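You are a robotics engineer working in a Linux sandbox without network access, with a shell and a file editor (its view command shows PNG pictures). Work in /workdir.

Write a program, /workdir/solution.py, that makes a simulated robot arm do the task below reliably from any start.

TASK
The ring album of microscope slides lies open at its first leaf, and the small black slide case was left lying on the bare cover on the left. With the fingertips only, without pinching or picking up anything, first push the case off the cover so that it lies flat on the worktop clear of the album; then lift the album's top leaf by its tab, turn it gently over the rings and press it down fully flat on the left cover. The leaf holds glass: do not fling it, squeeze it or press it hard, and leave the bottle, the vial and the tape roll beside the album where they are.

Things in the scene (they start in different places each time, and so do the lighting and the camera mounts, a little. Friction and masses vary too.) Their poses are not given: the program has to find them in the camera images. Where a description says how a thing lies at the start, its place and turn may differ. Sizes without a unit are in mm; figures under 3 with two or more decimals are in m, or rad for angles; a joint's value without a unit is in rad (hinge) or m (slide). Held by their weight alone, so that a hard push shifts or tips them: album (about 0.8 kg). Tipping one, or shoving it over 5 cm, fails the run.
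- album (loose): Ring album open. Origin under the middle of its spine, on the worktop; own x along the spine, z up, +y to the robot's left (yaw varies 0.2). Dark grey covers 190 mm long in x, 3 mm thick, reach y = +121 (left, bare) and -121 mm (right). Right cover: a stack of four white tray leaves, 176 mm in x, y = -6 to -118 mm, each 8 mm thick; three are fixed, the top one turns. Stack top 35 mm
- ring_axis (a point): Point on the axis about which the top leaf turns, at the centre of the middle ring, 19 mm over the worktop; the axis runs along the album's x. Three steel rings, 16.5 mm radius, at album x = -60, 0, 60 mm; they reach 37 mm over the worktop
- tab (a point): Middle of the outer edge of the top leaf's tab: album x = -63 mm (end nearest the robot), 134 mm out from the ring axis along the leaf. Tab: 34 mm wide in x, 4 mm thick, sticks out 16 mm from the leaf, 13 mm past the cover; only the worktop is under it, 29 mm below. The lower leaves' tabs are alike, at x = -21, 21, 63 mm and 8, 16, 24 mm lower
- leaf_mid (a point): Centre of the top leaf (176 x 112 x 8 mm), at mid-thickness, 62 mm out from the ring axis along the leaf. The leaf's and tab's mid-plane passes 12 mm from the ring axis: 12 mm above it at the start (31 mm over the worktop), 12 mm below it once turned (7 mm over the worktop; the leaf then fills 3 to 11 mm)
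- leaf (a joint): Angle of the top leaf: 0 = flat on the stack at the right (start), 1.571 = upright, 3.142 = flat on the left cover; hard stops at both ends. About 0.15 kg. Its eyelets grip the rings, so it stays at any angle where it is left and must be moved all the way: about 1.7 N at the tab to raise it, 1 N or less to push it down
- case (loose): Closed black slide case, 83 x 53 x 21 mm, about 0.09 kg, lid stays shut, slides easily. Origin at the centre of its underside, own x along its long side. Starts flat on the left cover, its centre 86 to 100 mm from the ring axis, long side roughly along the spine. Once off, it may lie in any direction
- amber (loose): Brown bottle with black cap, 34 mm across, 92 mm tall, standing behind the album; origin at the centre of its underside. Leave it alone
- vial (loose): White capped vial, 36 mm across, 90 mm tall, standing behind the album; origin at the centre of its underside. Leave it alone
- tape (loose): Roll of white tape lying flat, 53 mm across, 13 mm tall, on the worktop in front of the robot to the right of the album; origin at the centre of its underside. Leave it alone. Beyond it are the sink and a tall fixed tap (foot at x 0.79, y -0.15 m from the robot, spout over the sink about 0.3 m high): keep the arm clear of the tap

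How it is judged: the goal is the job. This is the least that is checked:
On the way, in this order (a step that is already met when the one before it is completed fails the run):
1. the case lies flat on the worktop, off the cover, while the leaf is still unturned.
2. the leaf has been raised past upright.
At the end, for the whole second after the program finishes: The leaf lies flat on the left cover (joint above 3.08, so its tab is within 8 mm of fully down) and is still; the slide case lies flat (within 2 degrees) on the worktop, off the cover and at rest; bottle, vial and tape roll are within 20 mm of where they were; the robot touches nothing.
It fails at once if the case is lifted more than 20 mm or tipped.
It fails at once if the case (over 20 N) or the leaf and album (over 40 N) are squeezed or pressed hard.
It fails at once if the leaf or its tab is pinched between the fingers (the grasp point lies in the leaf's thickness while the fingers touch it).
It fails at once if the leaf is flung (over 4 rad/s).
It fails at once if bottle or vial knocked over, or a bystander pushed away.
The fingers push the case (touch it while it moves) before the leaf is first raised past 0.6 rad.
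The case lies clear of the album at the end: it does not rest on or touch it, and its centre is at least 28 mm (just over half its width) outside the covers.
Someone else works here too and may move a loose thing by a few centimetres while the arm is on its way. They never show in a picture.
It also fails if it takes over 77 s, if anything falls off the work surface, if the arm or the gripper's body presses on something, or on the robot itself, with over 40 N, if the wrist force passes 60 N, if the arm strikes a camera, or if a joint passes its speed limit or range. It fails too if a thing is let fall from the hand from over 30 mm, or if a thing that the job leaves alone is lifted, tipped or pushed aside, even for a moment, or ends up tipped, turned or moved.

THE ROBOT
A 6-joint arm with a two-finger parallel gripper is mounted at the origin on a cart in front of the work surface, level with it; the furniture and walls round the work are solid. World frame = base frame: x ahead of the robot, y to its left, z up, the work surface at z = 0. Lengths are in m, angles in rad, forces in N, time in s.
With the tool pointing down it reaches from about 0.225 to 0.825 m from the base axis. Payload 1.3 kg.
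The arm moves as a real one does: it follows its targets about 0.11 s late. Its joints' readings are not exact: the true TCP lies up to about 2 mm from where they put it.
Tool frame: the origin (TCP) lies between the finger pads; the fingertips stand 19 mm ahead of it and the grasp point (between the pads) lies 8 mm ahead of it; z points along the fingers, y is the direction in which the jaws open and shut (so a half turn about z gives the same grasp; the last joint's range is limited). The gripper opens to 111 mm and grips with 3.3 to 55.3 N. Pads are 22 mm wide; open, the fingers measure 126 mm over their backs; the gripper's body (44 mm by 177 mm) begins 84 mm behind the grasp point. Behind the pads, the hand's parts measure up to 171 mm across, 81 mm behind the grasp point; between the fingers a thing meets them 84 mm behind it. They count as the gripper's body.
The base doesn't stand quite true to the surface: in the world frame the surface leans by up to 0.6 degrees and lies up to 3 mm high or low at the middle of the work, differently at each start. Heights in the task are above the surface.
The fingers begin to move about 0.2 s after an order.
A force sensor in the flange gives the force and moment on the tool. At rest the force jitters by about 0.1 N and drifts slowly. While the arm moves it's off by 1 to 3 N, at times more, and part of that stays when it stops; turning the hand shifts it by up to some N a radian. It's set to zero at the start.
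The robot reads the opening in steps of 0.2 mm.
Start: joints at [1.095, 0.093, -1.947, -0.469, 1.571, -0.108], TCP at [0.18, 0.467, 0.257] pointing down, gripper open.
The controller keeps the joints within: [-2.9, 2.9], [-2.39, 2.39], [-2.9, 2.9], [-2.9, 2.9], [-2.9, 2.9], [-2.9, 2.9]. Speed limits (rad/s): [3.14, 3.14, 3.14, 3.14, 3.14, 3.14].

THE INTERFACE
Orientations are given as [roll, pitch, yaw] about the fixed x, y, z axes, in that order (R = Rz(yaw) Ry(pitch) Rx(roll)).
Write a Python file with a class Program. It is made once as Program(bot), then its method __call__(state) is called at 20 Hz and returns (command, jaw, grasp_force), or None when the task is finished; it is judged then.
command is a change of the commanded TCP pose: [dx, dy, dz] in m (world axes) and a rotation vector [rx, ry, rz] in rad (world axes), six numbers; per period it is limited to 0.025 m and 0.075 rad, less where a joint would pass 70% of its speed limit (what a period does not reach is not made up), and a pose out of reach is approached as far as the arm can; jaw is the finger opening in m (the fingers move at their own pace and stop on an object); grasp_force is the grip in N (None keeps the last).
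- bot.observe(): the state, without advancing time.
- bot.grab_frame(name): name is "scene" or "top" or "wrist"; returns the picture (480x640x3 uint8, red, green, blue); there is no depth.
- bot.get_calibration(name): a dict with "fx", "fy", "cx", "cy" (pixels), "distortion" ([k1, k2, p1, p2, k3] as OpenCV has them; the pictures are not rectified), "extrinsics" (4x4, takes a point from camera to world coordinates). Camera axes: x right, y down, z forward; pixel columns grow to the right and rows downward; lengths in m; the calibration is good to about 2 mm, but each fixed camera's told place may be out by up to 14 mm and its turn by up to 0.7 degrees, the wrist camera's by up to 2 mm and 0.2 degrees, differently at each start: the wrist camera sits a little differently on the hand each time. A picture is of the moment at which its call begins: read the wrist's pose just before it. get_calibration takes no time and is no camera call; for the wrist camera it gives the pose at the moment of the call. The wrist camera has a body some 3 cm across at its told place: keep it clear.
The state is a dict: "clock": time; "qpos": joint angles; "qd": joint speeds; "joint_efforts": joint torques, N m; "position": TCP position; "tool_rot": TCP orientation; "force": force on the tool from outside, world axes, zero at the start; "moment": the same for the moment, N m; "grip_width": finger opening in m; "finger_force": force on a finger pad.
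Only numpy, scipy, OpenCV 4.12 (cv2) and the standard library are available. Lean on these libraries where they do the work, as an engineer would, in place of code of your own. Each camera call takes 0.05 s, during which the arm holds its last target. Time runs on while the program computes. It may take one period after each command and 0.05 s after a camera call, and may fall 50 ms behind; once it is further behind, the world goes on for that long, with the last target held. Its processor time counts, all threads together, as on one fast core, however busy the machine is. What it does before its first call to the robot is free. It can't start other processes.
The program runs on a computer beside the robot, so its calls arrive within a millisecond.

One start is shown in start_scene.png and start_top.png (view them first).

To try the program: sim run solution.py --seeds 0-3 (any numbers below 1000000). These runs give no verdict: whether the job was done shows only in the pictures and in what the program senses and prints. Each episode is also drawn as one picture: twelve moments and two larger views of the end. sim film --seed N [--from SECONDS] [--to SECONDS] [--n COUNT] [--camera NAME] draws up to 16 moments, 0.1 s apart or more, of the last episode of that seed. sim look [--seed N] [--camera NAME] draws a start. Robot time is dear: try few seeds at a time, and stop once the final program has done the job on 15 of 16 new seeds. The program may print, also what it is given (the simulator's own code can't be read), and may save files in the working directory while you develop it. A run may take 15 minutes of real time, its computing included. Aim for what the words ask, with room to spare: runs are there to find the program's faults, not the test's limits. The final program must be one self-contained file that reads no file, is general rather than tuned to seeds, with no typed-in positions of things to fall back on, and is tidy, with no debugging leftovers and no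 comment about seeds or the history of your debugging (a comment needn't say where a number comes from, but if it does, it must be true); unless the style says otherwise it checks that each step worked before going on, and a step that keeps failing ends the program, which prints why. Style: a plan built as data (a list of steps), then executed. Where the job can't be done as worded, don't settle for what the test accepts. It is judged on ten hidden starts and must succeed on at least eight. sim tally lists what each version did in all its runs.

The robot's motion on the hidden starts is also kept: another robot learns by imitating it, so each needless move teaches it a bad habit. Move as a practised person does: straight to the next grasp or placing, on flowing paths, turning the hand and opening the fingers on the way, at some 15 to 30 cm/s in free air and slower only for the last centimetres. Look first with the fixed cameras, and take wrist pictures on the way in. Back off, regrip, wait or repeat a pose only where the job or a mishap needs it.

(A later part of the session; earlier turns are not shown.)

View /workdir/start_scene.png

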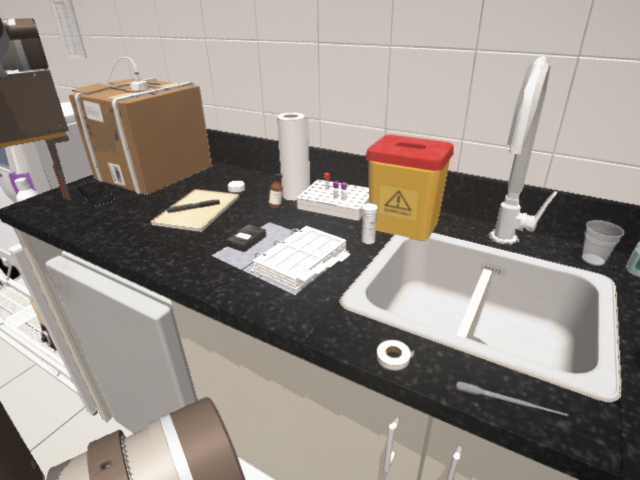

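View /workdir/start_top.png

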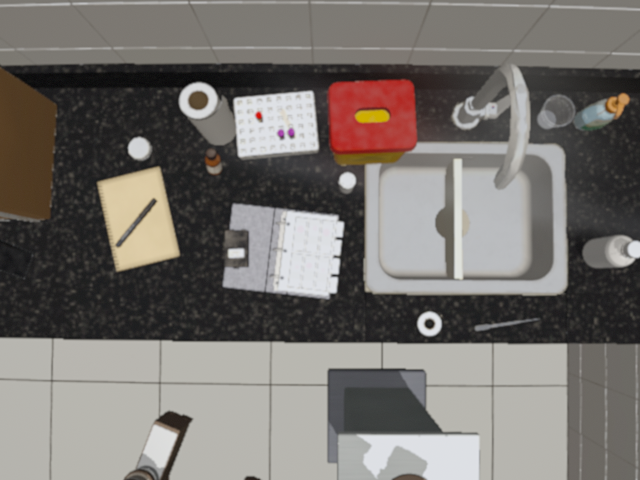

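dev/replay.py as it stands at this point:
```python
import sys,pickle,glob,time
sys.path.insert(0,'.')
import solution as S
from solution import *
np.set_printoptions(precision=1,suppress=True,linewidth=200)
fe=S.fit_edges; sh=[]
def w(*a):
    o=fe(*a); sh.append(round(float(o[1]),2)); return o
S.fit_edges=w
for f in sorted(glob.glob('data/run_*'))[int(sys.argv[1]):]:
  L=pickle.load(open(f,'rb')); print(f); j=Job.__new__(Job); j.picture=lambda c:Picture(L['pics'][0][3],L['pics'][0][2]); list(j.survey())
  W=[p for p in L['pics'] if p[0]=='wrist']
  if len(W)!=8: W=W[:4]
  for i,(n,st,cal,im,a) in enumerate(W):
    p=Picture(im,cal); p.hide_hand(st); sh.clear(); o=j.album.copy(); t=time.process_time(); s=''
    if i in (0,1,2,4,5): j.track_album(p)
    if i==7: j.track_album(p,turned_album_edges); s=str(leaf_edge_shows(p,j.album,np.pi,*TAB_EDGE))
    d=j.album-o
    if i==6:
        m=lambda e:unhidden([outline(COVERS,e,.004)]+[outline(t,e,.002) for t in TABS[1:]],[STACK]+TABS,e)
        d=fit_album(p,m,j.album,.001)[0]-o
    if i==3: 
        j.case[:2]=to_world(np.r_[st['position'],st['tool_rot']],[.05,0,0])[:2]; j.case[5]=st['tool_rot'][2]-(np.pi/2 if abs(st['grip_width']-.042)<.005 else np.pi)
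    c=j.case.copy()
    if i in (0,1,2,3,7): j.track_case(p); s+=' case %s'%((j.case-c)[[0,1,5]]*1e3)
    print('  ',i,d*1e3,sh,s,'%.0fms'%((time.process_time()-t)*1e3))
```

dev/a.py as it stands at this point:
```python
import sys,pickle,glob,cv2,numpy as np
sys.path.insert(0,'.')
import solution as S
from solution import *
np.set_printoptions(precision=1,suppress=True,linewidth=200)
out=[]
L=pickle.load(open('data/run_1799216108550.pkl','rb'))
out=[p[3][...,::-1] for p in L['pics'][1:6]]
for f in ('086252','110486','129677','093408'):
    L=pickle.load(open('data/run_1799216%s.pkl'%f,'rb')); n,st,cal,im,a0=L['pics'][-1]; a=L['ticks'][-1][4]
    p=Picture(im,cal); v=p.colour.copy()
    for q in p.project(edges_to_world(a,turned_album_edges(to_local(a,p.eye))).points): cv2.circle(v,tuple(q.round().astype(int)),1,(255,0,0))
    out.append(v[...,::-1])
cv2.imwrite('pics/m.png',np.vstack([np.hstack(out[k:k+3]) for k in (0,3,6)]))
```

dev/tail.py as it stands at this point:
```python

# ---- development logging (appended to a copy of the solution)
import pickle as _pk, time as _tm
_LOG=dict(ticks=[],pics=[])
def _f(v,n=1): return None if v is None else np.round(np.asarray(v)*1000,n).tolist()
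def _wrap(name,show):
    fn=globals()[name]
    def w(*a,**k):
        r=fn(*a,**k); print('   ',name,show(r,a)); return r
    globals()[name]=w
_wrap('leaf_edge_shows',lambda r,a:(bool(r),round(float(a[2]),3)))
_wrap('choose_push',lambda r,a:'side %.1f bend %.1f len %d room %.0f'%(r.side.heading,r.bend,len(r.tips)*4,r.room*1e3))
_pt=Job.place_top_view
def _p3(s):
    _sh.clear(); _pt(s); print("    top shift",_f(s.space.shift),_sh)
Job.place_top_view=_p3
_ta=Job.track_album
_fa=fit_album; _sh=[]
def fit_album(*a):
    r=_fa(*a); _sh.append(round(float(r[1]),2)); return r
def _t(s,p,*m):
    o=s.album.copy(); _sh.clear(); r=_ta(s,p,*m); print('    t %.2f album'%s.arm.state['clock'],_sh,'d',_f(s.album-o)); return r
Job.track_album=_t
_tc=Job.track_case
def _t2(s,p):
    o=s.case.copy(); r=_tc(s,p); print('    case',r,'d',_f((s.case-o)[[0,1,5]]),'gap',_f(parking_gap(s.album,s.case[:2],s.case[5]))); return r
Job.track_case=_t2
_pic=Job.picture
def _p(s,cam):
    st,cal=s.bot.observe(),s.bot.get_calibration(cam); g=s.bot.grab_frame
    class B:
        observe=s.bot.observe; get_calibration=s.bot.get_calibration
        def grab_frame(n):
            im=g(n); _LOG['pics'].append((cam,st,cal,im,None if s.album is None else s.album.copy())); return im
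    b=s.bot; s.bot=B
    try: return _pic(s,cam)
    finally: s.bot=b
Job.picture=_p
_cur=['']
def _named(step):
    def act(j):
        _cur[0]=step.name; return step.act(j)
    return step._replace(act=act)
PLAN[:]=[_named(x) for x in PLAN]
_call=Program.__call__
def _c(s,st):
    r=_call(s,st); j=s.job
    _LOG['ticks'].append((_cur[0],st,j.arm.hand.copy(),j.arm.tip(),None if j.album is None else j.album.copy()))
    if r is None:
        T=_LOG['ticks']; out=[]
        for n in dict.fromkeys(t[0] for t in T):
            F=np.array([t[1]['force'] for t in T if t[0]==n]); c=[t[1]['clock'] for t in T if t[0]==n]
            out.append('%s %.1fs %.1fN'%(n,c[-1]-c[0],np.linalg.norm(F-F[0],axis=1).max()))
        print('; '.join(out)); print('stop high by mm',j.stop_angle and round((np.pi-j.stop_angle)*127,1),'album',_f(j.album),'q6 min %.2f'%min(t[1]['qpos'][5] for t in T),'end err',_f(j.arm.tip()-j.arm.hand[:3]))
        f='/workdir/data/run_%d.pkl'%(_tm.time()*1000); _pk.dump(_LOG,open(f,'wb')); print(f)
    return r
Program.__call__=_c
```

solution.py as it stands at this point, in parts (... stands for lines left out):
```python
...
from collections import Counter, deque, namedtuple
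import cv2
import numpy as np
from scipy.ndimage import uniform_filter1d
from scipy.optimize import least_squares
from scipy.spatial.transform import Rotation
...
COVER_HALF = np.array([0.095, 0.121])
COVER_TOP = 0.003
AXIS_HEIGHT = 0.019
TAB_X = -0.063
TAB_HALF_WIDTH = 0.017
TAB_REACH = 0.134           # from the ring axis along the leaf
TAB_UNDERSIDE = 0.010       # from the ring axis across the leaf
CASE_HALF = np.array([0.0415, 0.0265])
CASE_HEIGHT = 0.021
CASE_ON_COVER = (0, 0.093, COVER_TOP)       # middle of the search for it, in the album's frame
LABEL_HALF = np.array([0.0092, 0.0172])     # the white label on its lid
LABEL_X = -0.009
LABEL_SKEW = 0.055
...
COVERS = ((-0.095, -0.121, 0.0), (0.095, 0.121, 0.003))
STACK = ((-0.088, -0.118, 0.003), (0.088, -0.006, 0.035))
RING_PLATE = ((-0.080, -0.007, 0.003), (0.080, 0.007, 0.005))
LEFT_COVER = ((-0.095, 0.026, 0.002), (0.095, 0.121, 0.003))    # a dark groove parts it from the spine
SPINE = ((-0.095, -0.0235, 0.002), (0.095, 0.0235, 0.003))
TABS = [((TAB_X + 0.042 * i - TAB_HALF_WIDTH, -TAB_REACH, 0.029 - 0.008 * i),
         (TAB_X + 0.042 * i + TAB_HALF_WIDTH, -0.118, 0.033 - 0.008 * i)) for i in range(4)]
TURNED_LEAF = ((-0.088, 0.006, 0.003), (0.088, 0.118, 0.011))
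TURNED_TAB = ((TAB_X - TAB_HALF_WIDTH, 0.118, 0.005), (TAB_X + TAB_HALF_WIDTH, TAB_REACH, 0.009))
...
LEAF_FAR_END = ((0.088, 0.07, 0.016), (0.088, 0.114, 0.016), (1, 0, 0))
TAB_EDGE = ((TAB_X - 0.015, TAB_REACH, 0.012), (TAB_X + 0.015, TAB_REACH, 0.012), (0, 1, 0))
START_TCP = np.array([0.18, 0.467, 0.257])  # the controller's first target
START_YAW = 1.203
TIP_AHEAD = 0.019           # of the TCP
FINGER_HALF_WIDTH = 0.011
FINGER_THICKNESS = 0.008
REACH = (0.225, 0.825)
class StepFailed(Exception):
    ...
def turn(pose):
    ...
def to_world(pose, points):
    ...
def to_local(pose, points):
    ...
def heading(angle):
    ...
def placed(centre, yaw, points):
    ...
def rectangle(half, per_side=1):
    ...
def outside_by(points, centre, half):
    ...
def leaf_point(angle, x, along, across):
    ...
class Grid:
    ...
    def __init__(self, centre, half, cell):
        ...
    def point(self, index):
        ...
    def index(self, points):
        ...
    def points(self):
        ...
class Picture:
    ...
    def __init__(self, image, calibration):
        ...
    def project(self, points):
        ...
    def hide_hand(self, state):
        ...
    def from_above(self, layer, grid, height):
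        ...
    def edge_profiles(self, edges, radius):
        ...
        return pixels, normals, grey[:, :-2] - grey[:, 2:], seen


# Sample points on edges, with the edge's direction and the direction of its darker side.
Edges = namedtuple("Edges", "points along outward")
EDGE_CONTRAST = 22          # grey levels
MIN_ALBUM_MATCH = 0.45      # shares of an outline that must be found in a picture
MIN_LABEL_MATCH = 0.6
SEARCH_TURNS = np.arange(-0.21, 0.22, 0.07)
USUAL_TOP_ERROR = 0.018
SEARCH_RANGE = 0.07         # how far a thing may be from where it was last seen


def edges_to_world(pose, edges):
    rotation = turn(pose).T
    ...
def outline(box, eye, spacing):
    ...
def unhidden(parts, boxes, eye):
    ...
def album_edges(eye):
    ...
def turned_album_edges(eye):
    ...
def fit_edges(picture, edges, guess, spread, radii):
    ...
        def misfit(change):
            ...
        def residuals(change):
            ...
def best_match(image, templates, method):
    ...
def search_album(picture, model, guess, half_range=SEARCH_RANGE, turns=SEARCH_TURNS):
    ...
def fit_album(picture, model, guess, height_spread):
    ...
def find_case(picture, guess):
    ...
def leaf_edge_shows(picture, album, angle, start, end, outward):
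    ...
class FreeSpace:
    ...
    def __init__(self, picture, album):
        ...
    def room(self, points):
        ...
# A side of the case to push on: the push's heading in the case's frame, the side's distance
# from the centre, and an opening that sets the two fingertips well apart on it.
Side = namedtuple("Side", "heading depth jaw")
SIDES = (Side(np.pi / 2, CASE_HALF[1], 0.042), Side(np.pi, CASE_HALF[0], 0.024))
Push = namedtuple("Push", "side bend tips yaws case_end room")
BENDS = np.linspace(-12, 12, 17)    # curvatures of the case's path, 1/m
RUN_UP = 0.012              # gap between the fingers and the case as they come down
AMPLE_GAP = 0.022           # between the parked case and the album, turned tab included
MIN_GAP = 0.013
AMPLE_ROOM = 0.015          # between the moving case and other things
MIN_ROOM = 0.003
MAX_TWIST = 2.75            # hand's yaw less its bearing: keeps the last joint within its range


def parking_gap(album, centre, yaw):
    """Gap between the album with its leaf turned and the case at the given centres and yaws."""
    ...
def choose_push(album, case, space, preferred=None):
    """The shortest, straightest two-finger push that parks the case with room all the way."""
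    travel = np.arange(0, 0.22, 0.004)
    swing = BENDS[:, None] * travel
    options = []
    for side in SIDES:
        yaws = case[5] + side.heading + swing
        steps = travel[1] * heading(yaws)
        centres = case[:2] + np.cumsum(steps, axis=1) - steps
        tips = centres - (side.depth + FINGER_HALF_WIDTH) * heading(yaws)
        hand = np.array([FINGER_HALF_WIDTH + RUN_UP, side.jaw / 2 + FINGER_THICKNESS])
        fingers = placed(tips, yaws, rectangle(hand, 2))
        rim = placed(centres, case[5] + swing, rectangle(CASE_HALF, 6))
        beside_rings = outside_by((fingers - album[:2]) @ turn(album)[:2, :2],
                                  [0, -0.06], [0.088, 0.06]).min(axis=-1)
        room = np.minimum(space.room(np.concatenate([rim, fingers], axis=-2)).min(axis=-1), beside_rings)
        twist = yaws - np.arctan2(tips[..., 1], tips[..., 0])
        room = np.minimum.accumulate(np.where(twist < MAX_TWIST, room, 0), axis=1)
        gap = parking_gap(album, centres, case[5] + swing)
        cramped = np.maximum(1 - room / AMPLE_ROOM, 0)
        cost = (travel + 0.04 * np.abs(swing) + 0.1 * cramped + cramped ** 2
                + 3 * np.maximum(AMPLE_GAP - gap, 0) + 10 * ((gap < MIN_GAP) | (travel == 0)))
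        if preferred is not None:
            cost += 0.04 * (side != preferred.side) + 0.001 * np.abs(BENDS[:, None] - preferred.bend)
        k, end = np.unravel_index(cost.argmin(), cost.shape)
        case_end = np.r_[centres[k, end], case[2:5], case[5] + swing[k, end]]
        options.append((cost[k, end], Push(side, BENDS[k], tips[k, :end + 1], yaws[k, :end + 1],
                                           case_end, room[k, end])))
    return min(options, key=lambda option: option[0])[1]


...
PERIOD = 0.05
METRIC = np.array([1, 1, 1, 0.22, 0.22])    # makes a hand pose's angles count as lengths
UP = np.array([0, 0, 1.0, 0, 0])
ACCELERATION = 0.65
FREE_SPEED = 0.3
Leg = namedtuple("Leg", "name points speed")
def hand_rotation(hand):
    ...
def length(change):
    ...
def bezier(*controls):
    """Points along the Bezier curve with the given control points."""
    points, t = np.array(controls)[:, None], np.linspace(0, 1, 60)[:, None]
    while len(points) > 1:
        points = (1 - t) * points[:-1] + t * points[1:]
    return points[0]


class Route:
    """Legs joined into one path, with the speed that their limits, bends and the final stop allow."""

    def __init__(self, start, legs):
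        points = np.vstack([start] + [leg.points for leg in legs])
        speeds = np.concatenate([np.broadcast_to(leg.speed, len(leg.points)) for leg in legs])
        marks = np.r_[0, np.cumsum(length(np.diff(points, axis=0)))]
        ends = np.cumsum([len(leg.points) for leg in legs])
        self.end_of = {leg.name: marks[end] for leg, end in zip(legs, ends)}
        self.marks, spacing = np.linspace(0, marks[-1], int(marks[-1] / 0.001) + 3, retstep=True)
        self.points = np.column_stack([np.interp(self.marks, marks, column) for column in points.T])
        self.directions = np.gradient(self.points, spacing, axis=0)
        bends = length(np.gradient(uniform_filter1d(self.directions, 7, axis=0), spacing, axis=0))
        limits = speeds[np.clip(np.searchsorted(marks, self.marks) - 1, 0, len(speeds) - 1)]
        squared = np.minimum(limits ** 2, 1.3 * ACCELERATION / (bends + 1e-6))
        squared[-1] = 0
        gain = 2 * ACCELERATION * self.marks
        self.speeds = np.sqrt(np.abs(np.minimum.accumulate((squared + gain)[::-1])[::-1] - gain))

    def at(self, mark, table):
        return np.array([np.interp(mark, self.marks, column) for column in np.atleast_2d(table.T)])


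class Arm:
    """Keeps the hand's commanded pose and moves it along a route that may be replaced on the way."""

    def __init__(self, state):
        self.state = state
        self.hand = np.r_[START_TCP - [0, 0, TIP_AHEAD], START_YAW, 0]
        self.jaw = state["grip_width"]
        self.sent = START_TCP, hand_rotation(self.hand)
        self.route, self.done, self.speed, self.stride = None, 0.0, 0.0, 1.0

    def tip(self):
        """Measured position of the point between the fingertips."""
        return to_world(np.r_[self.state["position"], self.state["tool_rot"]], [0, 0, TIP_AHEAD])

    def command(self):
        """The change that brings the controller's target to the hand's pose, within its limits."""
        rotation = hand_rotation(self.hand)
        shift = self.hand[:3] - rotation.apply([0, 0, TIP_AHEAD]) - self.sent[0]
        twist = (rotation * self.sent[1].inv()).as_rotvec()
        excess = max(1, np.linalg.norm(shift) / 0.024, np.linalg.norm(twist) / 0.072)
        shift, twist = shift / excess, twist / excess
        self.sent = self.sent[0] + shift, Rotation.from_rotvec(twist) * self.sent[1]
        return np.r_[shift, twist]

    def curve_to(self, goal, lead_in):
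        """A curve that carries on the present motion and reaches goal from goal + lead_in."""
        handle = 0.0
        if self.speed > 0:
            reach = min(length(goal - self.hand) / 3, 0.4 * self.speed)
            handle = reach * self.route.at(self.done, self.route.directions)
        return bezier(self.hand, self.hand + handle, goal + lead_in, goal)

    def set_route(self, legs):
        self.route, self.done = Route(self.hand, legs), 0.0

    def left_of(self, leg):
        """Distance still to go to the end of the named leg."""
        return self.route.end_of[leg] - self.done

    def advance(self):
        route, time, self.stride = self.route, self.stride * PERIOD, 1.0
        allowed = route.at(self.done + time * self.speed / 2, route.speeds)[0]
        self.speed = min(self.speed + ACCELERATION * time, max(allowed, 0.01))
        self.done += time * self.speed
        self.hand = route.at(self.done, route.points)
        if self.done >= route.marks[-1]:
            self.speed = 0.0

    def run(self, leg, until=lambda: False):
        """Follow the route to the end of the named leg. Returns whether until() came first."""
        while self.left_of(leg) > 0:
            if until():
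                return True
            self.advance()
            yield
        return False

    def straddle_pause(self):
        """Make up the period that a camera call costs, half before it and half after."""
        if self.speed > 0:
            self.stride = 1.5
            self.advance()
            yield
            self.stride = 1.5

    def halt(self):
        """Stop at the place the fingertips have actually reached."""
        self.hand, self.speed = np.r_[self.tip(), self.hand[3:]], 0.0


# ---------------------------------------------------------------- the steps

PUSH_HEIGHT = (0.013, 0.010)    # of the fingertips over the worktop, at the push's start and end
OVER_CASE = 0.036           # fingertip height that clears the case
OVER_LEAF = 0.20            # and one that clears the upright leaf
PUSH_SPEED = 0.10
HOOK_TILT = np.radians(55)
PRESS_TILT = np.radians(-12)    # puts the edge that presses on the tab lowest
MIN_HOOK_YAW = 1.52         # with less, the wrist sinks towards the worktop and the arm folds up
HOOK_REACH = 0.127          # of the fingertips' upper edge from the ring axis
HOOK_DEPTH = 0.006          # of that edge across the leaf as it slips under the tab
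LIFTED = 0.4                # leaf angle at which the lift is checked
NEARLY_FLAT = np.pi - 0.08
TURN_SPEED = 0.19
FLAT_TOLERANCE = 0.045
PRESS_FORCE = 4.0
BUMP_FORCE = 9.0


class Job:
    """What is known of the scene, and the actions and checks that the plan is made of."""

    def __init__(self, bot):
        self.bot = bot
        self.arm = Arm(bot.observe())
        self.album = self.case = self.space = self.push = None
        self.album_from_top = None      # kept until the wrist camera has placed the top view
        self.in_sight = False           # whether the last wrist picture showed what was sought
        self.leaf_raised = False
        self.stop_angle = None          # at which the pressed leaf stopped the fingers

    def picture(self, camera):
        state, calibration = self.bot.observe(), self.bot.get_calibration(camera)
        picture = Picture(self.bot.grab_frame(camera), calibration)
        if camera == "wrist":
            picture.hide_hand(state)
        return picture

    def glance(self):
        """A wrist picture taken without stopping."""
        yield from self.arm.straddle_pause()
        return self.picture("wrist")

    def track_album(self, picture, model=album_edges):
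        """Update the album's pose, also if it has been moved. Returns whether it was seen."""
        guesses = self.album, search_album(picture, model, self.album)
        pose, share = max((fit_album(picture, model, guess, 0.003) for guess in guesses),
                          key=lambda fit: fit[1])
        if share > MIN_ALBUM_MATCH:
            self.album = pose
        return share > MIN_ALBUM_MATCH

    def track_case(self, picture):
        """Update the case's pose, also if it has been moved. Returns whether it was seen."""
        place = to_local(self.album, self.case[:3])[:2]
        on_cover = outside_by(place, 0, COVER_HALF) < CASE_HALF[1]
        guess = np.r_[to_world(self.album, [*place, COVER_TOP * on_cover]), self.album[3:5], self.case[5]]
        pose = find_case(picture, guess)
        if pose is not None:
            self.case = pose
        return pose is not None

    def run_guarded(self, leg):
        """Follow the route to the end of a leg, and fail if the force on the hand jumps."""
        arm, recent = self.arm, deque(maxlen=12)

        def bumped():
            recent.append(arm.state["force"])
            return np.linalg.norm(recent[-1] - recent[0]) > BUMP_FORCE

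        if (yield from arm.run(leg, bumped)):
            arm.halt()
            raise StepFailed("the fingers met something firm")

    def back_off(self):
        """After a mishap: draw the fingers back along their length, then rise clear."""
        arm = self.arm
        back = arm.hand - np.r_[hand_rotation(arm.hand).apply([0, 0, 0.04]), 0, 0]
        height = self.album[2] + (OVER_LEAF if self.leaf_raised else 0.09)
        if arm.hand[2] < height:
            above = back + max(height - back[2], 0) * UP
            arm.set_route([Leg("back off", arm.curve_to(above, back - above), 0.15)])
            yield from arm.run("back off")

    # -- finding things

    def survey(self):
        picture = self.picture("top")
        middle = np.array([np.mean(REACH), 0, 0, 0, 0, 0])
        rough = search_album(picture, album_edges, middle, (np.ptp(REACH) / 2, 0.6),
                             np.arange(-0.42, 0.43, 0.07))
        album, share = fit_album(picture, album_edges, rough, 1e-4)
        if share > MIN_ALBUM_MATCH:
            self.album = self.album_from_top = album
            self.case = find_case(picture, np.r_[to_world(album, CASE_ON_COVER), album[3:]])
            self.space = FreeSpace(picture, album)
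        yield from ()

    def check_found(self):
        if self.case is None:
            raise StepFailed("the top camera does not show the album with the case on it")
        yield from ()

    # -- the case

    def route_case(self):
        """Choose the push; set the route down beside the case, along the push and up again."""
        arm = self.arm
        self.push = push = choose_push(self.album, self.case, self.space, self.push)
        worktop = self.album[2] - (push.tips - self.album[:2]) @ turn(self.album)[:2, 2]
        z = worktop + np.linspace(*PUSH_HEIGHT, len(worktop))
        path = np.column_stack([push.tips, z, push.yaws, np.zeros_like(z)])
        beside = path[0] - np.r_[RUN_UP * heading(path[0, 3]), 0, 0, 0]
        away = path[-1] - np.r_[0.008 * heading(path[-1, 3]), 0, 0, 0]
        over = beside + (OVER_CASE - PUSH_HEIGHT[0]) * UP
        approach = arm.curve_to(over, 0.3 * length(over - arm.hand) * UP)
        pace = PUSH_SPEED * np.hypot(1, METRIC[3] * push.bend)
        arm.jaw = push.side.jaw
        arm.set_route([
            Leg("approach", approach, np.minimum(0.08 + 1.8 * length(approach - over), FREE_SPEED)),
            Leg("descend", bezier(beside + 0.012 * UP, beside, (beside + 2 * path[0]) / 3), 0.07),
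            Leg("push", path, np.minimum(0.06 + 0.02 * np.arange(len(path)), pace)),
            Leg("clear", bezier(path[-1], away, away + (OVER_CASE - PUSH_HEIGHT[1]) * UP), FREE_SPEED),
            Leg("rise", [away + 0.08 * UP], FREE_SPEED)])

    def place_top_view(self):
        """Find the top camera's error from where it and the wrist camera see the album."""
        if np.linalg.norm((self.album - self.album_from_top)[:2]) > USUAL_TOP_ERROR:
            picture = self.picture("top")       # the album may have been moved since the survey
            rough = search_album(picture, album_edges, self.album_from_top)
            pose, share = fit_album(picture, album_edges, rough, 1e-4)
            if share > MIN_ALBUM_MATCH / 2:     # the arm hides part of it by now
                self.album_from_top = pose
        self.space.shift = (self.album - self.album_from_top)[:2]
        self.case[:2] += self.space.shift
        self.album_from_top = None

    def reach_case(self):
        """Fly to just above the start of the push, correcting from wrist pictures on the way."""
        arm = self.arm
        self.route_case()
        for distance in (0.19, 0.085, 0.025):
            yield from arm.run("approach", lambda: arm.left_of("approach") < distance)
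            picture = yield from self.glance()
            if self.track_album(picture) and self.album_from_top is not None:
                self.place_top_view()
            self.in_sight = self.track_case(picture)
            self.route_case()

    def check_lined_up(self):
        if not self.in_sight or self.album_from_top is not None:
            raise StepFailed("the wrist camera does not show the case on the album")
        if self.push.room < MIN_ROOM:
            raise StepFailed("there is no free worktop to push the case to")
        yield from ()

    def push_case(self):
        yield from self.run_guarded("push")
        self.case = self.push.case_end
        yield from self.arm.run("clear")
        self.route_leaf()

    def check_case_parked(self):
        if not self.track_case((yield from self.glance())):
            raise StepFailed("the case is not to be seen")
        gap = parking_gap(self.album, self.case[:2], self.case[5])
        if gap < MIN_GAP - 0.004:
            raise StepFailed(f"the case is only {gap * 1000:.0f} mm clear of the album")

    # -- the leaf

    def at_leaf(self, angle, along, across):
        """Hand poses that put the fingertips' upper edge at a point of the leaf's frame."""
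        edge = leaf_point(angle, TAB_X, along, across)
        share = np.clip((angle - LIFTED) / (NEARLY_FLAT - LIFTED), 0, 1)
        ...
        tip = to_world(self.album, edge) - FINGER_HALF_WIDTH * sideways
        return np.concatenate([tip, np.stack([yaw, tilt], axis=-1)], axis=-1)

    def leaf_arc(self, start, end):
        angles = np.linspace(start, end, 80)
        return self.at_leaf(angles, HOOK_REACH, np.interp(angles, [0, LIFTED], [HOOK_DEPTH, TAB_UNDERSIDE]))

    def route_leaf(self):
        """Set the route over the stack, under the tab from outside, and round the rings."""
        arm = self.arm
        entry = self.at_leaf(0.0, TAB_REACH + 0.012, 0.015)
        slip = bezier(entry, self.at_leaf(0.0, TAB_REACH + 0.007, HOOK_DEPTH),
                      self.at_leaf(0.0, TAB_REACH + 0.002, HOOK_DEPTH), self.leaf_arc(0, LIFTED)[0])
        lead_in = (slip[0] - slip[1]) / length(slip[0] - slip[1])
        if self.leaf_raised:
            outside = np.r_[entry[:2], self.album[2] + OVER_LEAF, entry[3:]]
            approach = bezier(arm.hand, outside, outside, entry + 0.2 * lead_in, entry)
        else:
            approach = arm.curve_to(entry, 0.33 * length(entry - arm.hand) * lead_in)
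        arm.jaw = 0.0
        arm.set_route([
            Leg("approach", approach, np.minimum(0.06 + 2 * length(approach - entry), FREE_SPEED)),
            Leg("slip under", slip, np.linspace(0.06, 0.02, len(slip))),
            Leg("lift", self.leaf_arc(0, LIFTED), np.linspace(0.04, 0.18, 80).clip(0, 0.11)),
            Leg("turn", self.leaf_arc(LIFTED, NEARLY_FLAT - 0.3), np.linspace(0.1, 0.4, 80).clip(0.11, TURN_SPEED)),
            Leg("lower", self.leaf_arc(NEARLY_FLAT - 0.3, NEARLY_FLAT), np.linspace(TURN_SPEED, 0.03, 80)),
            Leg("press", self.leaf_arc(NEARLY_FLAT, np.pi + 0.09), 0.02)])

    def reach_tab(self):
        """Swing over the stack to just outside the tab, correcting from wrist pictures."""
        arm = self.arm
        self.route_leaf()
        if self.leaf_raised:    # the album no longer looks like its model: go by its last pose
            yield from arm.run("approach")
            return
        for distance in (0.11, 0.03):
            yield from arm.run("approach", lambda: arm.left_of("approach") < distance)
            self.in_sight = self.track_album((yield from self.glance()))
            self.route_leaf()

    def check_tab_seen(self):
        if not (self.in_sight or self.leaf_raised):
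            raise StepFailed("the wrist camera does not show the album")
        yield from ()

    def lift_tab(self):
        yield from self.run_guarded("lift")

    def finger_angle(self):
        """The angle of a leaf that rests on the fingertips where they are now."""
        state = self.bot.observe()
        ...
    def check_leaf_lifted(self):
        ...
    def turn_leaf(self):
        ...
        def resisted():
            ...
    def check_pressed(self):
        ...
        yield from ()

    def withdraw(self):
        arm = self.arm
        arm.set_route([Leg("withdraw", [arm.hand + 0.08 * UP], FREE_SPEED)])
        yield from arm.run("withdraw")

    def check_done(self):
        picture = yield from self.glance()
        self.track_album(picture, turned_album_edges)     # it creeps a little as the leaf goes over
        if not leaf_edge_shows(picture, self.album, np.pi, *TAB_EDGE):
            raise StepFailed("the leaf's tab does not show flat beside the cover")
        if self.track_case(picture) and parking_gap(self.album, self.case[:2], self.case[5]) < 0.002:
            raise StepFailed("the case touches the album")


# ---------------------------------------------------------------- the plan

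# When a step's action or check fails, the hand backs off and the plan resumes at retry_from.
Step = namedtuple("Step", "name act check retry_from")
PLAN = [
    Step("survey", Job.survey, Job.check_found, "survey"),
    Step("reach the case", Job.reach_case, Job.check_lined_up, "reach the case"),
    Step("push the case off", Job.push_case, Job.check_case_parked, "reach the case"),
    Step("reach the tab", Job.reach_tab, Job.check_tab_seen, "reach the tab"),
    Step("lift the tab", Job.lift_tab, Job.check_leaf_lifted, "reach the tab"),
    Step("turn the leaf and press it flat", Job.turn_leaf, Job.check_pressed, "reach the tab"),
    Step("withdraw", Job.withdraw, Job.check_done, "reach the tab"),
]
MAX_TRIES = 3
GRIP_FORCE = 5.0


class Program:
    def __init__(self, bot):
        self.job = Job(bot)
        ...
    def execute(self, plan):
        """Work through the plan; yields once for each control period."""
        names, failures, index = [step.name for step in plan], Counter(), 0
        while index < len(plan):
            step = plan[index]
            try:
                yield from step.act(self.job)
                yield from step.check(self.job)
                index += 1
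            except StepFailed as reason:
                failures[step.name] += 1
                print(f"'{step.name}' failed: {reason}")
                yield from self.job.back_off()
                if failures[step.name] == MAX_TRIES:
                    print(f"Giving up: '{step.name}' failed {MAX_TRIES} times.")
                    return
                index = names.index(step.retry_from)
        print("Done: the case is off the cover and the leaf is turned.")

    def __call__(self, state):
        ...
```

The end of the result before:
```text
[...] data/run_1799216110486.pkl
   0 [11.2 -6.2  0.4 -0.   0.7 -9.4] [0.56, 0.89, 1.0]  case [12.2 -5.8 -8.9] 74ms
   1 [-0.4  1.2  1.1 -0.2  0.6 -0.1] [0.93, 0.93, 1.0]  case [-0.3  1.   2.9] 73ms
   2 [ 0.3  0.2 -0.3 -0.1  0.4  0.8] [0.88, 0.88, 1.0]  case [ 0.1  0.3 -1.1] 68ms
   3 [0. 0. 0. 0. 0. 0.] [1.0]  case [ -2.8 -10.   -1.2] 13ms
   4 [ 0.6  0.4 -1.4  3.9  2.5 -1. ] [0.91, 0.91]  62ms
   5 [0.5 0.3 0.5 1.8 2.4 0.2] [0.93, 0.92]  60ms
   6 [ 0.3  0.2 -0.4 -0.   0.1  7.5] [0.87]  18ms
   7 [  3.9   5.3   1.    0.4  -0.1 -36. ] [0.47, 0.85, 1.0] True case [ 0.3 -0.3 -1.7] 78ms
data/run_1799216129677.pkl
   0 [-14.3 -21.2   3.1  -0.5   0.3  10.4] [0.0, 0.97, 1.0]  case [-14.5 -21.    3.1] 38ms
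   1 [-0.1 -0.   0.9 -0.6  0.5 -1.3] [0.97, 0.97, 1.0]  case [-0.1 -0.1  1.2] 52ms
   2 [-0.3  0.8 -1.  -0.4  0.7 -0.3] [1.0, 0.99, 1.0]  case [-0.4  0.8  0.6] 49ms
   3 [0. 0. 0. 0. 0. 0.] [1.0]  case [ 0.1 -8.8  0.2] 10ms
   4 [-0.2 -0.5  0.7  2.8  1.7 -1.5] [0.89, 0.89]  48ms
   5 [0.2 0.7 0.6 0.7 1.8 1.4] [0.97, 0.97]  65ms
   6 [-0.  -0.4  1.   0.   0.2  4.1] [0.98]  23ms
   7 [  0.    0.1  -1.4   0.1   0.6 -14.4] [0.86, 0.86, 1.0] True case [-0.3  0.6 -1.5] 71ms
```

```bash
cd /workdir; cat dev/ed.py - > dev/e1.py <<'E'
between("        guesses = self.album, search_album","        if share > MIN_ALBUM_MATCH:\n            self.album = pose",'''        pose, share = fit_album(picture, model, self.album, 0.003)
        if share < SURE_ALBUM_MATCH:
            searched = fit_album(picture, model, search_album(picture, model, self.album), 0.003)
            pose, share = max((pose, share), searched, key=lambda fit: fit[1])
''')
rep("MIN_LABEL_MATCH = 0.6\n","SURE_ALBUM_MATCH = 0.82\nMIN_LABEL_MATCH = 0.65\n")
rep("        gap = parking_gap(album, centres, case[5] + swing)\n","        gap = np.minimum(*(parking_gap(pose, centres, case[5] + swing) for pose in (album, album + CREEP)))\n")
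rep("MIN_GAP = 0.013\n","MIN_GAP = 0.011\nCREEP = np.array([0, 0, 0, 0, 0, -0.04])    # turning the leaf may turn the album about this much\n")
rep("AMPLE_GAP = 0.022","AMPLE_GAP = 0.020")
rep("if gap < MIN_GAP - 0.004:","if gap < MIN_GAP - 0.003:")
between("        angles = np.linspace(start, end, 80)","    def route_leaf",'''        """Hand poses that carry the leaf between two angles.

        The fingertips ease outwards on the way up and inwards on the way down, so that their
        friction on the tab opposes the sideways push on the album instead of adding to it.
        """
        angles = np.linspace(start, end, 80)
        along = HOOK_REACH + np.interp(angles, [0, 1.3, 1.6, 2.7], [0, 0.003, 0.003, -0.003])
        return self.at_leaf(angles, along, np.interp(angles, [0, LIFTED], [HOOK_DEPTH, TAB_UNDERSIDE]))

''')
rep("np.minimum(0.06 + 2 * length(approach - entry)","np.minimum(0.05 + 1.8 * length(approach - entry)")
rep("np.linspace(0.06, 0.02, len(slip))","np.linspace(0.05, 0.025, len(slip))")
save()
E
python3 dev/e1.py; sed -i "/^_wrap('choose_push'/s/.*/_cp=choose_push\ndef choose_push(*a):\n    r=_cp(*a); _LOG['push']='side %.1f bend %.1f len %d room %.0f'%(r.side.heading,r.bend,len(r.tips)*4,r.room*1e3); return r/; s/print('; '.join(out));/print(_LOG['push'],'; '.join(out));/" dev/tail.py; cat solution.py dev/tail.py > dev/run.py; sim run dev/run.py --seeds 100-102,106-108
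```

```text
seed 100: ran (13.04 s, 0.09 s of it while the program computed)
  peaks (forces smoothed over 0.04 s; joint_speed as a share of its limit): {'wrist_N': 8.14, 'joint_speed': 0.35}
  printed:
        t 1.49 album [0.44, 0.8] d [4.7, 17.9, 1.8, 0.2, -0.9, 4.8]
        top shift [4.6, 17.7] [0.65]
        case True d [-0.2, -1.2, 0.1] gap -55.3
        t 1.89 album [0.76, 0.75] d [-0.3, 0.5, 4.8, -0.0, -0.2, -11.2]
        case True d [0.4, 1.0, 0.1] gap -54.4
        t 2.24 album [0.86] d [-1.1, 0.9, -6.9, -0.3, 0.3, 2.6]
        case True d [-0.5, 1.8, -5.6] gap -53.4
        case True d [-5.1, 1.0, 4.5] gap 20.1
        t 5.34 album [0.96] d [-1.1, -0.5, -0.1, 3.4, 2.6, 1.4]
        t 5.84 album [0.89] d [1.1, 0.7, -0.6, -1.1, 3.4, -1.4]
        leaf_edge_shows (True, 0.395)
        t 11.69 album [0.85] d [0.3, -1.5, 1.8, 0.5, 0.2, 14.3]
        leaf_edge_shows (True, 3.142)
        case True d [-0.2, 0.3, 4.4] gap 21.6
    Done: the case is off the cover and the leaf is turned.
    side 1.6 bend -1.5 len 80 room 30 reach the case 2.2s 8.3N; push the case off 1.8s 2.3N; reach the tab 1.7s 3.6N; lift the tab 1.6s 4.2N; turn the leaf and press it flat 3.4s 11.5N; withdraw 0.8s 10.8N
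    stop high by mm 0.9 album [535.9, 273.6, 0.7, 2.6, 5.4, -176.3] q6 min -1.88 end err [-1.5, -1.1, -5.2]
    /workdir/data/run_1799216319172.pkl
seed 101: ran (12.51 s, 0.06 s of it while the program computed)
  peaks (forces smoothed over 0.04 s; joint_speed as a share of its limit): {'wrist_N': 8.56, 'joint_speed': 0.33}
  printed:
        t 1.06 album [0.93] d [-4.6, 2.3, -1.6, -0.6, -0.1, -2.4]
        top shift [-4.6, 2.3] []
        case True d [0.2, 0.6, 3.5] gap -48.3
        t 1.41 album [0.87] d [0.5, 0.4, -0.4, -0.7, 0.2, -0.7]
        case True d [0.5, 0.4, -0.8] gap -48.3
        t 1.76 album [0.85] d [0.5, 0.2, -0.3, -0.7, -0.1, 0.2]
        case True d [0.3, 0.1, -1.7] gap -48.4
        case True d [-2.4, -2.5, 3.1] gap 18.2
        t 4.81 album [0.92] d [0.1, 0.4, -1.1, 0.1, -2.2, 1.6]
        t 5.31 album [0.97] d [-0.1, 0.2, 1.1, -0.6, -1.9, 1.5]
        leaf_edge_shows (True, 0.367)
        t 11.16 album [0.79, 0.78] d [0.1, 0.7, 0.5, -0.4, 0.1, -33.1]
        leaf_edge_shows (True, 3.142)
        case True d [-0.0, -0.3, -2.2] gap 15.1
    Done: the case is off the cover and the leaf is turned.
    side 1.6 bend 0.0 len 84 room 37 reach the case 1.7s 3.9N; push the case off 1.8s 2.9N; reach the tab 1.7s 4.1N; lift the tab 1.6s 2.7N; turn the leaf and press it flat 3.4s 5.7N; withdraw 0.8s 11.0N
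    stop high by mm -0.1 album [467.2, 300.2, -1.7, -3.0, -4.0, -55.5] q6 min -1.92 end err [2.4, -5.2, -5.2]
    /workdir/data/run_1799216303785.pkl
seed 102: ran (12.91 s, 0.06 s of it while the program computed)
  peaks (forces smoothed over 0.04 s; joint_speed as a share of its limit): {'wrist_N': 8.38, 'joint_speed': 0.38}
  printed:
        t 1.31 album [0.13, 0.98] d [-16.8, -8.3, -2.3, -0.2, 0.3, -6.4]
        top shift [-16.7, -8.2] [0.74]
        case True d [1.0, -0.8, -7.1] gap -55.3
        t 1.71 album [0.99] d [0.4, 0.4, -0.6, -0.1, 0.1, 0.1]
        case True d [0.2, 0.5, 2.3] gap -55.2
        t 2.06 album [0.98] d [0.2, 0.3, 0.0, -0.1, 0.0, 0.5]
        case True d [0.1, 0.2, -0.8] gap -55.3
        case True d [-3.9, 2.7, 6.6] gap 23.6
        t 5.21 album [0.86] d [0.4, 1.4, 0.9, 4.4, 0.9, -1.5]
        t 5.71 album [0.88] d [0.3, 0.3, 0.8, 2.0, 1.0, 0.7]
        leaf_edge_shows (True, 0.364)
        t 11.56 album [0.88] d [-0.7, -1.6, -1.7, 0.2, 0.2, -28.0]
        leaf_edge_shows (True, 3.142)
        case True d [0.1, -0.5, 5.4] gap 20.2
    Done: the case is off the cover and the leaf is turned.
    side 1.6 bend 0.0 len 92 room 31 reach the case 2.0s 7.4N; push the case off 1.9s 2.4N; reach the tab 1.7s 2.9N; lift the tab 1.6s 4.3N; turn the leaf and press it flat 3.4s 9.0N; withdraw 0.8s 9.2N
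    stop high by mm 0.4 album [501.7, 263.3, -2.9, 6.3, 2.5, -141.7] q6 min -1.96 end err [-0.7, -1.8, -5.0]
    /workdir/data/run_1799216300994.pkl
seed 106: ran (12.87 s, 0.07 s of it while the program computed)
  peaks (forces smoothed over 0.04 s; joint_speed as a share of its limit): {'wrist_N': 8.35, 'joint_speed': 0.29}
  printed:
        t 1.38 album [0.99] d [-1.9, 7.0, 1.1, 0.3, -0.1, 0.2]
        top shift [-1.9, 7.0] []
        case True d [0.2, -0.1, -8.9] gap -59.7
        t 1.73 album [0.98] d [0.6, 0.7, 0.1, 0.1, 0.0, 0.1]
        case True d [0.5, 0.6, 6.3] gap -59.8
        t 2.08 album [0.99] d [0.5, 0.3, 0.2, -0.1, -0.3, 0.6]
        case True d [0.3, 0.3, -0.8] gap -59.8
        case True d [-4.8, 2.1, 6.7] gap 21.7
        t 5.08 album [0.96] d [0.1, -0.2, -0.6, 4.1, 0.1, 1.1]
        t 5.58 album [0.96] d [0.1, -0.1, 0.7, 2.1, 0.9, 1.2]
        leaf_edge_shows (True, 0.384)
        t 11.53 album [0.84] d [-1.0, -0.5, -0.6, 0.2, 0.2, -11.2]
        leaf_edge_shows (True, 3.142)
        case True d [-0.0, -0.4, -0.6] gap 22.1
    Done: the case is off the cover and the leaf is turned.
    side 1.6 bend 1.5 len 84 room 24 reach the case 2.0s 2.8N; push the case off 1.8s 2.9N; reach the tab 1.7s 4.5N; lift the tab 1.6s 3.7N; turn the leaf and press it flat 3.4s 6.1N; withdraw 0.8s 9.4N
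    stop high by mm -0.9 album [529.6, 274.2, 1.0, 6.7, 0.7, -74.2] q6 min -1.91 end err [-0.8, -2.1, -5.4]
    /workdir/data/run_1799216306253.pkl
seed 107: ran (12.81 s, 0.06 s of it while the program computed)
  peaks (forces smoothed over 0.04 s; joint_speed as a share of its limit): {'wrist_N': 8.4, 'joint_speed': 0.35}
  printed:
        t 1.21 album [0.51, 0.95] d [-2.2, 12.5, -1.5, -0.5, 0.7, 2.8]
        top shift [-2.2, 12.5] []
        case True d [0.1, 0.7, -0.4] gap -60.5
        t 1.56 album [0.98] d [0.2, 0.4, 0.2, -0.4, 0.6, -0.9]
        case True d [0.3, 0.3, -2.0] gap -60.6
        t 1.91 album [0.99] d [0.4, 0.1, 0.3, -0.4, 0.9, 0.5]
        case True d [0.3, 0.1, -0.0] gap -60.6
        case True d [-1.9, 0.2, 9.8] gap 21.4
        t 5.11 album [0.94] d [0.1, 1.3, 0.4, 1.3, 2.1, -0.2]
        t 5.56 album [0.97] d [-0.1, -0.1, 1.4, 0.4, 1.6, 1.2]
        leaf_edge_shows (True, 0.383)
        t 11.46 album [0.8, 0.8] d [-1.4, -0.0, -1.7, -0.1, 0.7, -30.7]
        leaf_edge_shows (True, 3.142)
        case True d [-0.2, -0.3, -1.4] gap 18.5
    Done: the case is off the cover and the leaf is turned.
    side 1.6 bend -3.0 len 96 room 22 reach the case 1.9s 3.5N; push the case off 1.9s 3.0N; reach the tab 1.7s 3.8N; lift the tab 1.7s 3.8N; turn the leaf and press it flat 3.4s 10.4N; withdraw 0.8s 10.6N
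    stop high by mm -0.5 album [469.2, 277.8, -0.9, 0.4, 6.5, -9.6] q6 min -2.06 end err [0.2, -3.5, -5.4]
    /workdir/data/run_1799216326026.pkl
seed 108: ran (13.01 s, 0.06 s of it while the program computed)
  peaks (forces smoothed over 0.04 s; joint_speed as a share of its limit): {'wrist_N': 6.7, 'joint_speed': 0.29}
  printed:
        t 1.46 album [0.97] d [-4.0, 7.0, 2.2, 0.2, -0.1, -5.5]
        top shift [-4.0, 7.0] []
        case True d [0.2, -0.4, -4.8] gap -60.9
        t 1.81 album [0.98] d [0.3, 0.7, 0.5, 0.1, -0.0, -0.1]
        case True d [0.4, 0.8, 1.9] gap -60.8
        t 2.16 album [0.99] d [0.5, 0.3, -0.1, 0.1, 0.0, 0.5]
        case True d [0.3, 0.3, -0.1] gap -60.8
        case True d [-4.0, -0.2, 4.2] gap 16.2
        t 5.31 album [0.92] d [-0.0, 1.2, -0.9, 3.7, -0.5, 1.5]
        t 5.81 album [0.97] d [0.3, 0.5, 0.6, 1.6, -0.1, 1.0]
        leaf_edge_shows (True, 0.394)
        t 11.66 album [0.84] d [-0.1, -2.5, 1.0, 0.0, -0.1, 17.0]
        leaf_edge_shows (True, 3.142)
        case True d [-0.1, -0.1, 1.7] gap 18.0
    Done: the case is off the cover and the leaf is turned.
    side 1.6 bend -1.5 len 96 room 15 reach the case 2.1s 3.2N; push the case off 1.9s 1.9N; reach the tab 1.7s 3.0N; lift the tab 1.7s 4.1N; turn the leaf and press it flat 3.3s 4.5N; withdraw 0.8s 7.6N
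    stop high by mm 0.9 album [591.6, 297.5, 3.3, 5.8, -0.8, -81.1] q6 min -1.77 end err [-1.1, -0.8, -4.6]
    /workdir/data/run_1799216329567.pkl
seed 100 drawn, picture: /workdir/pics/film_22_100.png
seed 101 drawn, picture: /workdir/pics/film_22_101.png
seed 102 drawn, picture: /workdir/pics/film_22_102.png
seed 106 drawn, picture: /workdir/pics/film_22_106.png
seed 107 drawn, picture: /workdir/pics/film_22_107.png
seed 108 drawn, picture: /workdir/pics/film_22_108.png
6 run
```

```bash
cd /workdir; cat dev/ed.py - > dev/e1.py <<'E'
between("    def reach_tab","    def lift_tab",'''    def cross_to_tab(self):
        self.route_leaf()
        yield from self.arm.run("approach", lambda: self.arm.left_of("approach") < 0.11)

    def check_still_parked(self):
        """Look again at album and case, either of which may have been moved meanwhile."""
        if not self.leaf_raised:
            picture = yield from self.glance()
            self.track_album(picture)
            self.track_case(picture)
            self.require_gap(MIN_GAP / 2)
            self.route_leaf()

    def close_in_on_tab(self):
        yield from self.arm.run("approach", lambda: self.arm.left_of("approach") < 0.035)

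    def check_tab_ahead(self):
        """With its leaf raised the album no longer matches its model: then its last pose stands."""
        if not self.leaf_raised:
            if not self.track_album((yield from self.glance())):
                raise StepFailed("the wrist camera does not show the album")
            self.route_leaf()

''')
between("        gap = parking_gap(self.album, self.case[:2], self.case[5])\n","    # -- the leaf",'''        self.require_gap(MIN_GAP - 0.003)

    def require_gap(self, least):
        gap = parking_gap(self.album, self.case[:2], self.case[5])
        if gap < least:
            raise StepFailed(f"the case is only {max(gap, 0) * 1000:.0f} mm clear of the album")

''')
between("    def check_done","# ---------------------------------------------------------------- the plan",'''    def check_leaf_flat(self):
        picture = yield from self.glance()
        self.track_album(picture, turned_album_edges)
        self.track_case(picture)
        if not leaf_edge_shows(picture, self.album, np.pi, *TAB_EDGE):
            raise StepFailed("the leaf's tab does not show flat beside the cover")

    def check_case_clear(self):
        self.require_gap(0.002)


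''')
between("# When a step's action","MAX_TRIES =",'''# Actions and checks that take time are generators and yield once per control period. When one
# fails, the hand backs off and the plan resumes at retry_from, or ends if that is None.
Step = namedtuple("Step", "name act check retry_from")
PLAN = [
    Step("survey", Job.survey, Job.check_found, "survey"),
    Step("reach the case", Job.reach_case, Job.check_lined_up, "reach the case"),
    Step("push the case off", Job.push_case, Job.check_case_parked, "reach the case"),
    Step("cross to the tab", Job.cross_to_tab, Job.check_still_parked, "reach the case"),
    Step("close in on the tab", Job.close_in_on_tab, Job.check_tab_ahead, "cross to the tab"),
    Step("lift the tab", Job.lift_tab, Job.check_leaf_lifted, "cross to the tab"),
    Step("turn the leaf and press it flat", Job.turn_leaf, Job.check_pressed, "cross to the tab"),
    Step("withdraw", Job.withdraw, Job.check_leaf_flat, "cross to the tab"),
    Step("confirm the case lies clear", None, Job.check_case_clear, None),
]
''')
between("                yield from step.act(self.job)","                index = names.index",'''                for part in filter(None, (step.act, step.check)):
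                    yield from part(self.job) or ()
                index += 1
            except StepFailed as reason:
                failures[step.name] += 1
                print(f"'{step.name}' failed: {reason}")
                if step.retry_from is not None:
                    yield from self.job.back_off()
                if step.retry_from is None or failures[step.name] == MAX_TRIES:
                    print(f"Giving up at '{step.name}'.")
                    return
''')
s=s.replace("        yield from ()\n","")
rep('''        back = arm.hand - np.r_[hand_rotation(arm.hand).apply([0, 0, 0.04]), 0, 0]
        height = self.album[2] + (OVER_LEAF if self.leaf_raised else 0.09)
        if arm.hand[2] < height:
''','''        height = OVER_LEAF if self.leaf_raised else 0.1
        if arm.hand[2] < height:
            back = arm.hand - np.r_[hand_rotation(arm.hand).apply([0, 0, 0.04]), 0, 0]
''')
rep("self.album[2] + OVER_LEAF, entry","OVER_LEAF, entry")
rep("MIN_LABEL_MATCH = 0.65","MIN_LABEL_MATCH = 0.75")
save()
E
python3 dev/e1.py; python3 - <<'E'
t=open('dev/tail.py').read()
t=t.replace("return step.act(j)","return step.act and step.act(j)")
open('dev/tail.py','w').write(t)
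E
for i in $(seq 60 179); do f=$(sim look --seed $i --camera top | sed 's/picture: //'); mv $f data/top/$i.png; done
OMP_NUM_THREADS=1 python3 dev/t_top.py 0 180 | sed 's/\[[^]]*\]$//' > data/tt.txt; awk '$(NF)<13 || /FAIL/ || $(NF-2)<13' data/tt.txt; grep -c "side 3.1" data/tt.txt; grep -o '\[0\.[0-9]*\] side' data/tt.txt | sort | head -3; OMP_NUM_THREADS=1 python3 dev/replay.py 4 | grep -E "^   [0-37] " | awk '{print}' | grep -v "1.0\]"
cat > dev/inj_a.py <<'E'

# belief is knocked off just before the last pictures, as if the things had been moved; first push falls short
_ga=Job.glance; _n=[0]
def _g(s):
    _n[0]+=1
    if _n[0]==2: s.case[:2]+=[0.025,-0.03]; s.route_case()
    if _n[0]==5 or _n[0]==6: pass
    return (yield from _ga(s))
_tc2=Job.track_case
def _tc3(s,p):
    r=_tc2(s,p)
    if _n[0]==2: s.case[:2]+=[0.025,0.03]; print('INJECT case')
    return r
Job.track_case=_tc3
_ta2=Job.track_album
def _ta3(s,p,*m):
    r=_ta2(s,p,*m)
    if _n[0]==5: s.album=s.album+[0.02,0.03,0,0,0,0.08]; s.case[:2]+=[0,.04]; print('INJECT album')
    return r
Job.track_album=_ta3
def _g(s):
    _n[0]+=1
    return (yield from _ga(s))
Job.glance=_g
_rg=Job.require_gap
Job.require_gap=lambda s,l: None if _n[0]==5 else _rg(s,l)
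E
cat > dev/inj_b.py <<'E'

# first push falls short, first hook misses, second turn slips off at 70 degrees
_st=dict(push=0,hook=0)
_pc=Job.push_case
def _pc2(s):
    _st['push']+=1
    if _st['push']==1:
        s.push=s.push._replace(); a=s.arm
        yield from a.run('push',lambda:a.left_of('push')<0.04)
        a.halt(); s.case=s.push.case_end.copy(); a.set_route([Leg('x',[a.hand+0.04*UP],.1)]); yield from a.run('x'); s.route_leaf(); return
    yield from _pc(s)
PLAN[2]=_named(PLAN[2]._replace(act=_pc2))
_cr=Job.cross_to_tab
def _cr2(s):
    _st['hook']+=1; yield from _cr(s)
PLAN[3]=_named(PLAN[3]._replace(act=_cr2))
_al=Job.at_leaf
def _al2(s,angle,along,across):
    if _st['hook']==1: along=along+0.014
    if _st['hook']==2: along=along+np.interp(angle,[1.0,1.3,2.6,3.0],[0,.025,.025,0])
    return _al(s,angle,along,across)
Job.at_leaf=_al2
E
cat solution.py dev/tail.py dev/inj_a.py > dev/runa.py;cat solution.py dev/tail.py dev/inj_b.py > dev/runb.py; sim run dev/runa.py --seeds 109; sim run dev/runb.py --seeds 110
```

```text
0
seed 109: ran (13.5 s)
  peaks (forces smoothed over 0.04 s; joint_speed as a share of its limit): {'wrist_N': 10.83, 'joint_speed': 0.34}
  printed:
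        t 1.15 album [0.53, 0.91] d [5.0, 19.5, 2.8, -0.8, 0.2, -5.9]
        top shift [5.0, 19.5] [0.64]
        case True d [0.5, 0.1, 4.2] gap -58.6
        t 1.55 album [0.98] d [0.6, 0.7, -0.6, -0.7, 0.2, -0.4]
        case True d [0.6, 0.6, -3.2] gap -58.6
    INJECT case
        t 2.00 album [0.99] d [0.2, 0.5, -0.1, -0.9, -0.0, -0.9]
        case True d [-24.9, -29.5, -1.1] gap -58.7
        case True d [-1.9, -1.1, -3.2] gap 21.6
        t 5.45 album [0.88] d [0.5, 0.1, 0.1, -0.9, -0.1, 0.6]
    INJECT album
        case True d [1.2, -40.5, 0.5] gap -0.0
        t 5.90 album [0.13, 0.95] d [-19.9, -30.2, 1.4, -0.8, 0.6, -80.0]
        leaf_edge_shows (True, 0.382)
        t 12.15 album [0.81, 0.81] d [-1.2, 0.1, -0.5, -0.2, 0.2, -5.2]
        case True d [-1.4, 0.3, 5.9] gap 21.1
        leaf_edge_shows (True, 3.142)
    Done: the case is off the cover and the leaf is turned.
    side 1.6 bend 0.0 len 96 room 28 reach the case 1.9s 4.9N; push the case off 2.2s 2.6N; cross to the tab 1.2s 3.2N; close in on the tab 0.4s 4.0N; lift the tab 1.9s 2.8N; turn the leaf and press it flat 3.5s 12.8N; withdraw 0.7s 12.4N; confirm the case lies clear 0.0s 0.0N
    stop high by mm -2.3 album [481.5, 261.5, 3.1, -4.2, 1.1, -111.0] q6 min -1.99 end err [1.5, -5.7, -5.8]
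    /workdir/data/run_1799216872731.pkl
seed 109 drawn, picture: /workdir/pics/film_23_109.png
1 run
seed 110: ran (28.26 s, 0.11 s of it while the program computed)
  peaks (forces smoothed over 0.04 s; joint_speed as a share of its limit): {'wrist_N': 7.94, 'joint_speed': 0.37}
  printed:
        t 1.36 album [0.53, 0.89] d [21.6, 0.1, 1.3, 0.2, -0.1, -5.8]
        top shift [21.6, 0.1] [0.83]
        case True d [0.1, -0.0, -11.4] gap -49.7
        t 1.81 album [0.86] d [0.0, 0.8, 0.7, -0.0, -0.1, 0.2]
        case True d [0.1, 0.8, 3.4] gap -49.7
        t 2.16 album [0.87] d [0.5, 0.1, -0.2, 0.1, -0.1, 0.5]
        case True d [0.3, 0.2, 0.0] gap -49.6
        case True d [-8.3, -34.1, 42.8] gap -0.1
    'push the case off' failed: the case is only 0 mm clear of the album
        t 4.51 album [0.84] d [-0.6, -0.2, -0.0, -0.1, -0.3, -0.6]
        case True d [-0.2, 0.0, -0.9] gap 0.0
        t 4.51 album [0.83] d [0.0, 0.0, -0.1, 0.1, -0.3, 0.0]
        case True d [0.0, -0.0, 0.7] gap 0.0
        t 5.06 album [0.77, 0.77] d [0.1, -0.2, -0.1, 0.0, -0.0, 0.1]
        case True d [0.1, -0.0, -0.8] gap 0.0
        case True d [-3.2, -0.7, 6.4] gap 22.3
        t 7.71 album [0.96] d [0.3, 0.3, -0.2, 3.0, -0.8, 1.6]
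        case True d [0.4, 0.1, 2.1] gap 22.0
        t 8.16 album [0.95] d [0.3, 0.2, -0.2, 1.7, -0.9, 1.7]
        leaf_edge_shows (False, 0.387)
    'lift the tab' failed: the leaf has not come up with the fingers
        t 10.51 album [0.96] d [-0.7, -0.3, 0.5, 0.1, -0.2, -1.0]
        case True d [-0.3, -1.6, 4.5] gap 20.4
        t 11.06 album [0.96] d [0.4, -0.0, -0.2, 1.1, -0.1, 0.9]
        leaf_edge_shows (True, 0.378)
    'turn the leaf and press it flat' failed: the leaf was not felt to stop flat on the cover
        t 26.91 album [0.96] d [-1.2, -0.2, 0.7, 0.1, 0.1, 14.0]
        case True d [-0.3, 1.9, -5.9] gap 23.6
        leaf_edge_shows (True, 3.142)
    Done: the case is off the cover and the leaf is turned.
    side 1.6 bend 0.0 len 40 room 36 reach the case 5.0s 6.8N; push the case off 4.2s 2.6N; cross to the tab 13.8s 3.3N; close in on the tab 13.0s 2.3N; lift the tab 14.4s 4.1N; turn the leaf and press it flat 13.3s 10.4N; withdraw 0.7s 10.3N; confirm the case lies clear 0.0s 0.0N
    stop high by mm -1.0 album [563.4, 274.9, 2.3, 6.4, -2.8, -37.4] q6 min -2.01 end err [-0.1, -2.8, -5.1]
    /workdir/data/run_1799216926362.pkl
seed 110 drawn, picture: /workdir/pics/film_24_110.png
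1 run
Traceback (most recent call last):
  File "/workdir/dev/t_top.py", line 12, in <module>
    g=search_album(p,np.array([.525,0,0,0,0,0]),(.3,.6),np.arange(-.42,.43,.07)); t.append(time.process_time())
  File "/workdir/solution.py", line 277, in search_album
    cell, extent, height = 0.004, 0.18, guess[2] + 0.018
                                        ~~~~~^^^
IndexError: tuple index out of range
Traceback (most recent call last):
  File "/workdir/dev/replay.py", line 11, in <module>
    L=pickle.load(open(f,'rb')); print(f); j=Job.__new__(Job); j.picture=lambda c:Picture(L['pics'][0][3],L['pics'][0][2]); list(j.survey())
                                                                                                                            ~~~~^^^^^^^^^^^^
TypeError: 'NoneType' object is not iterable
```

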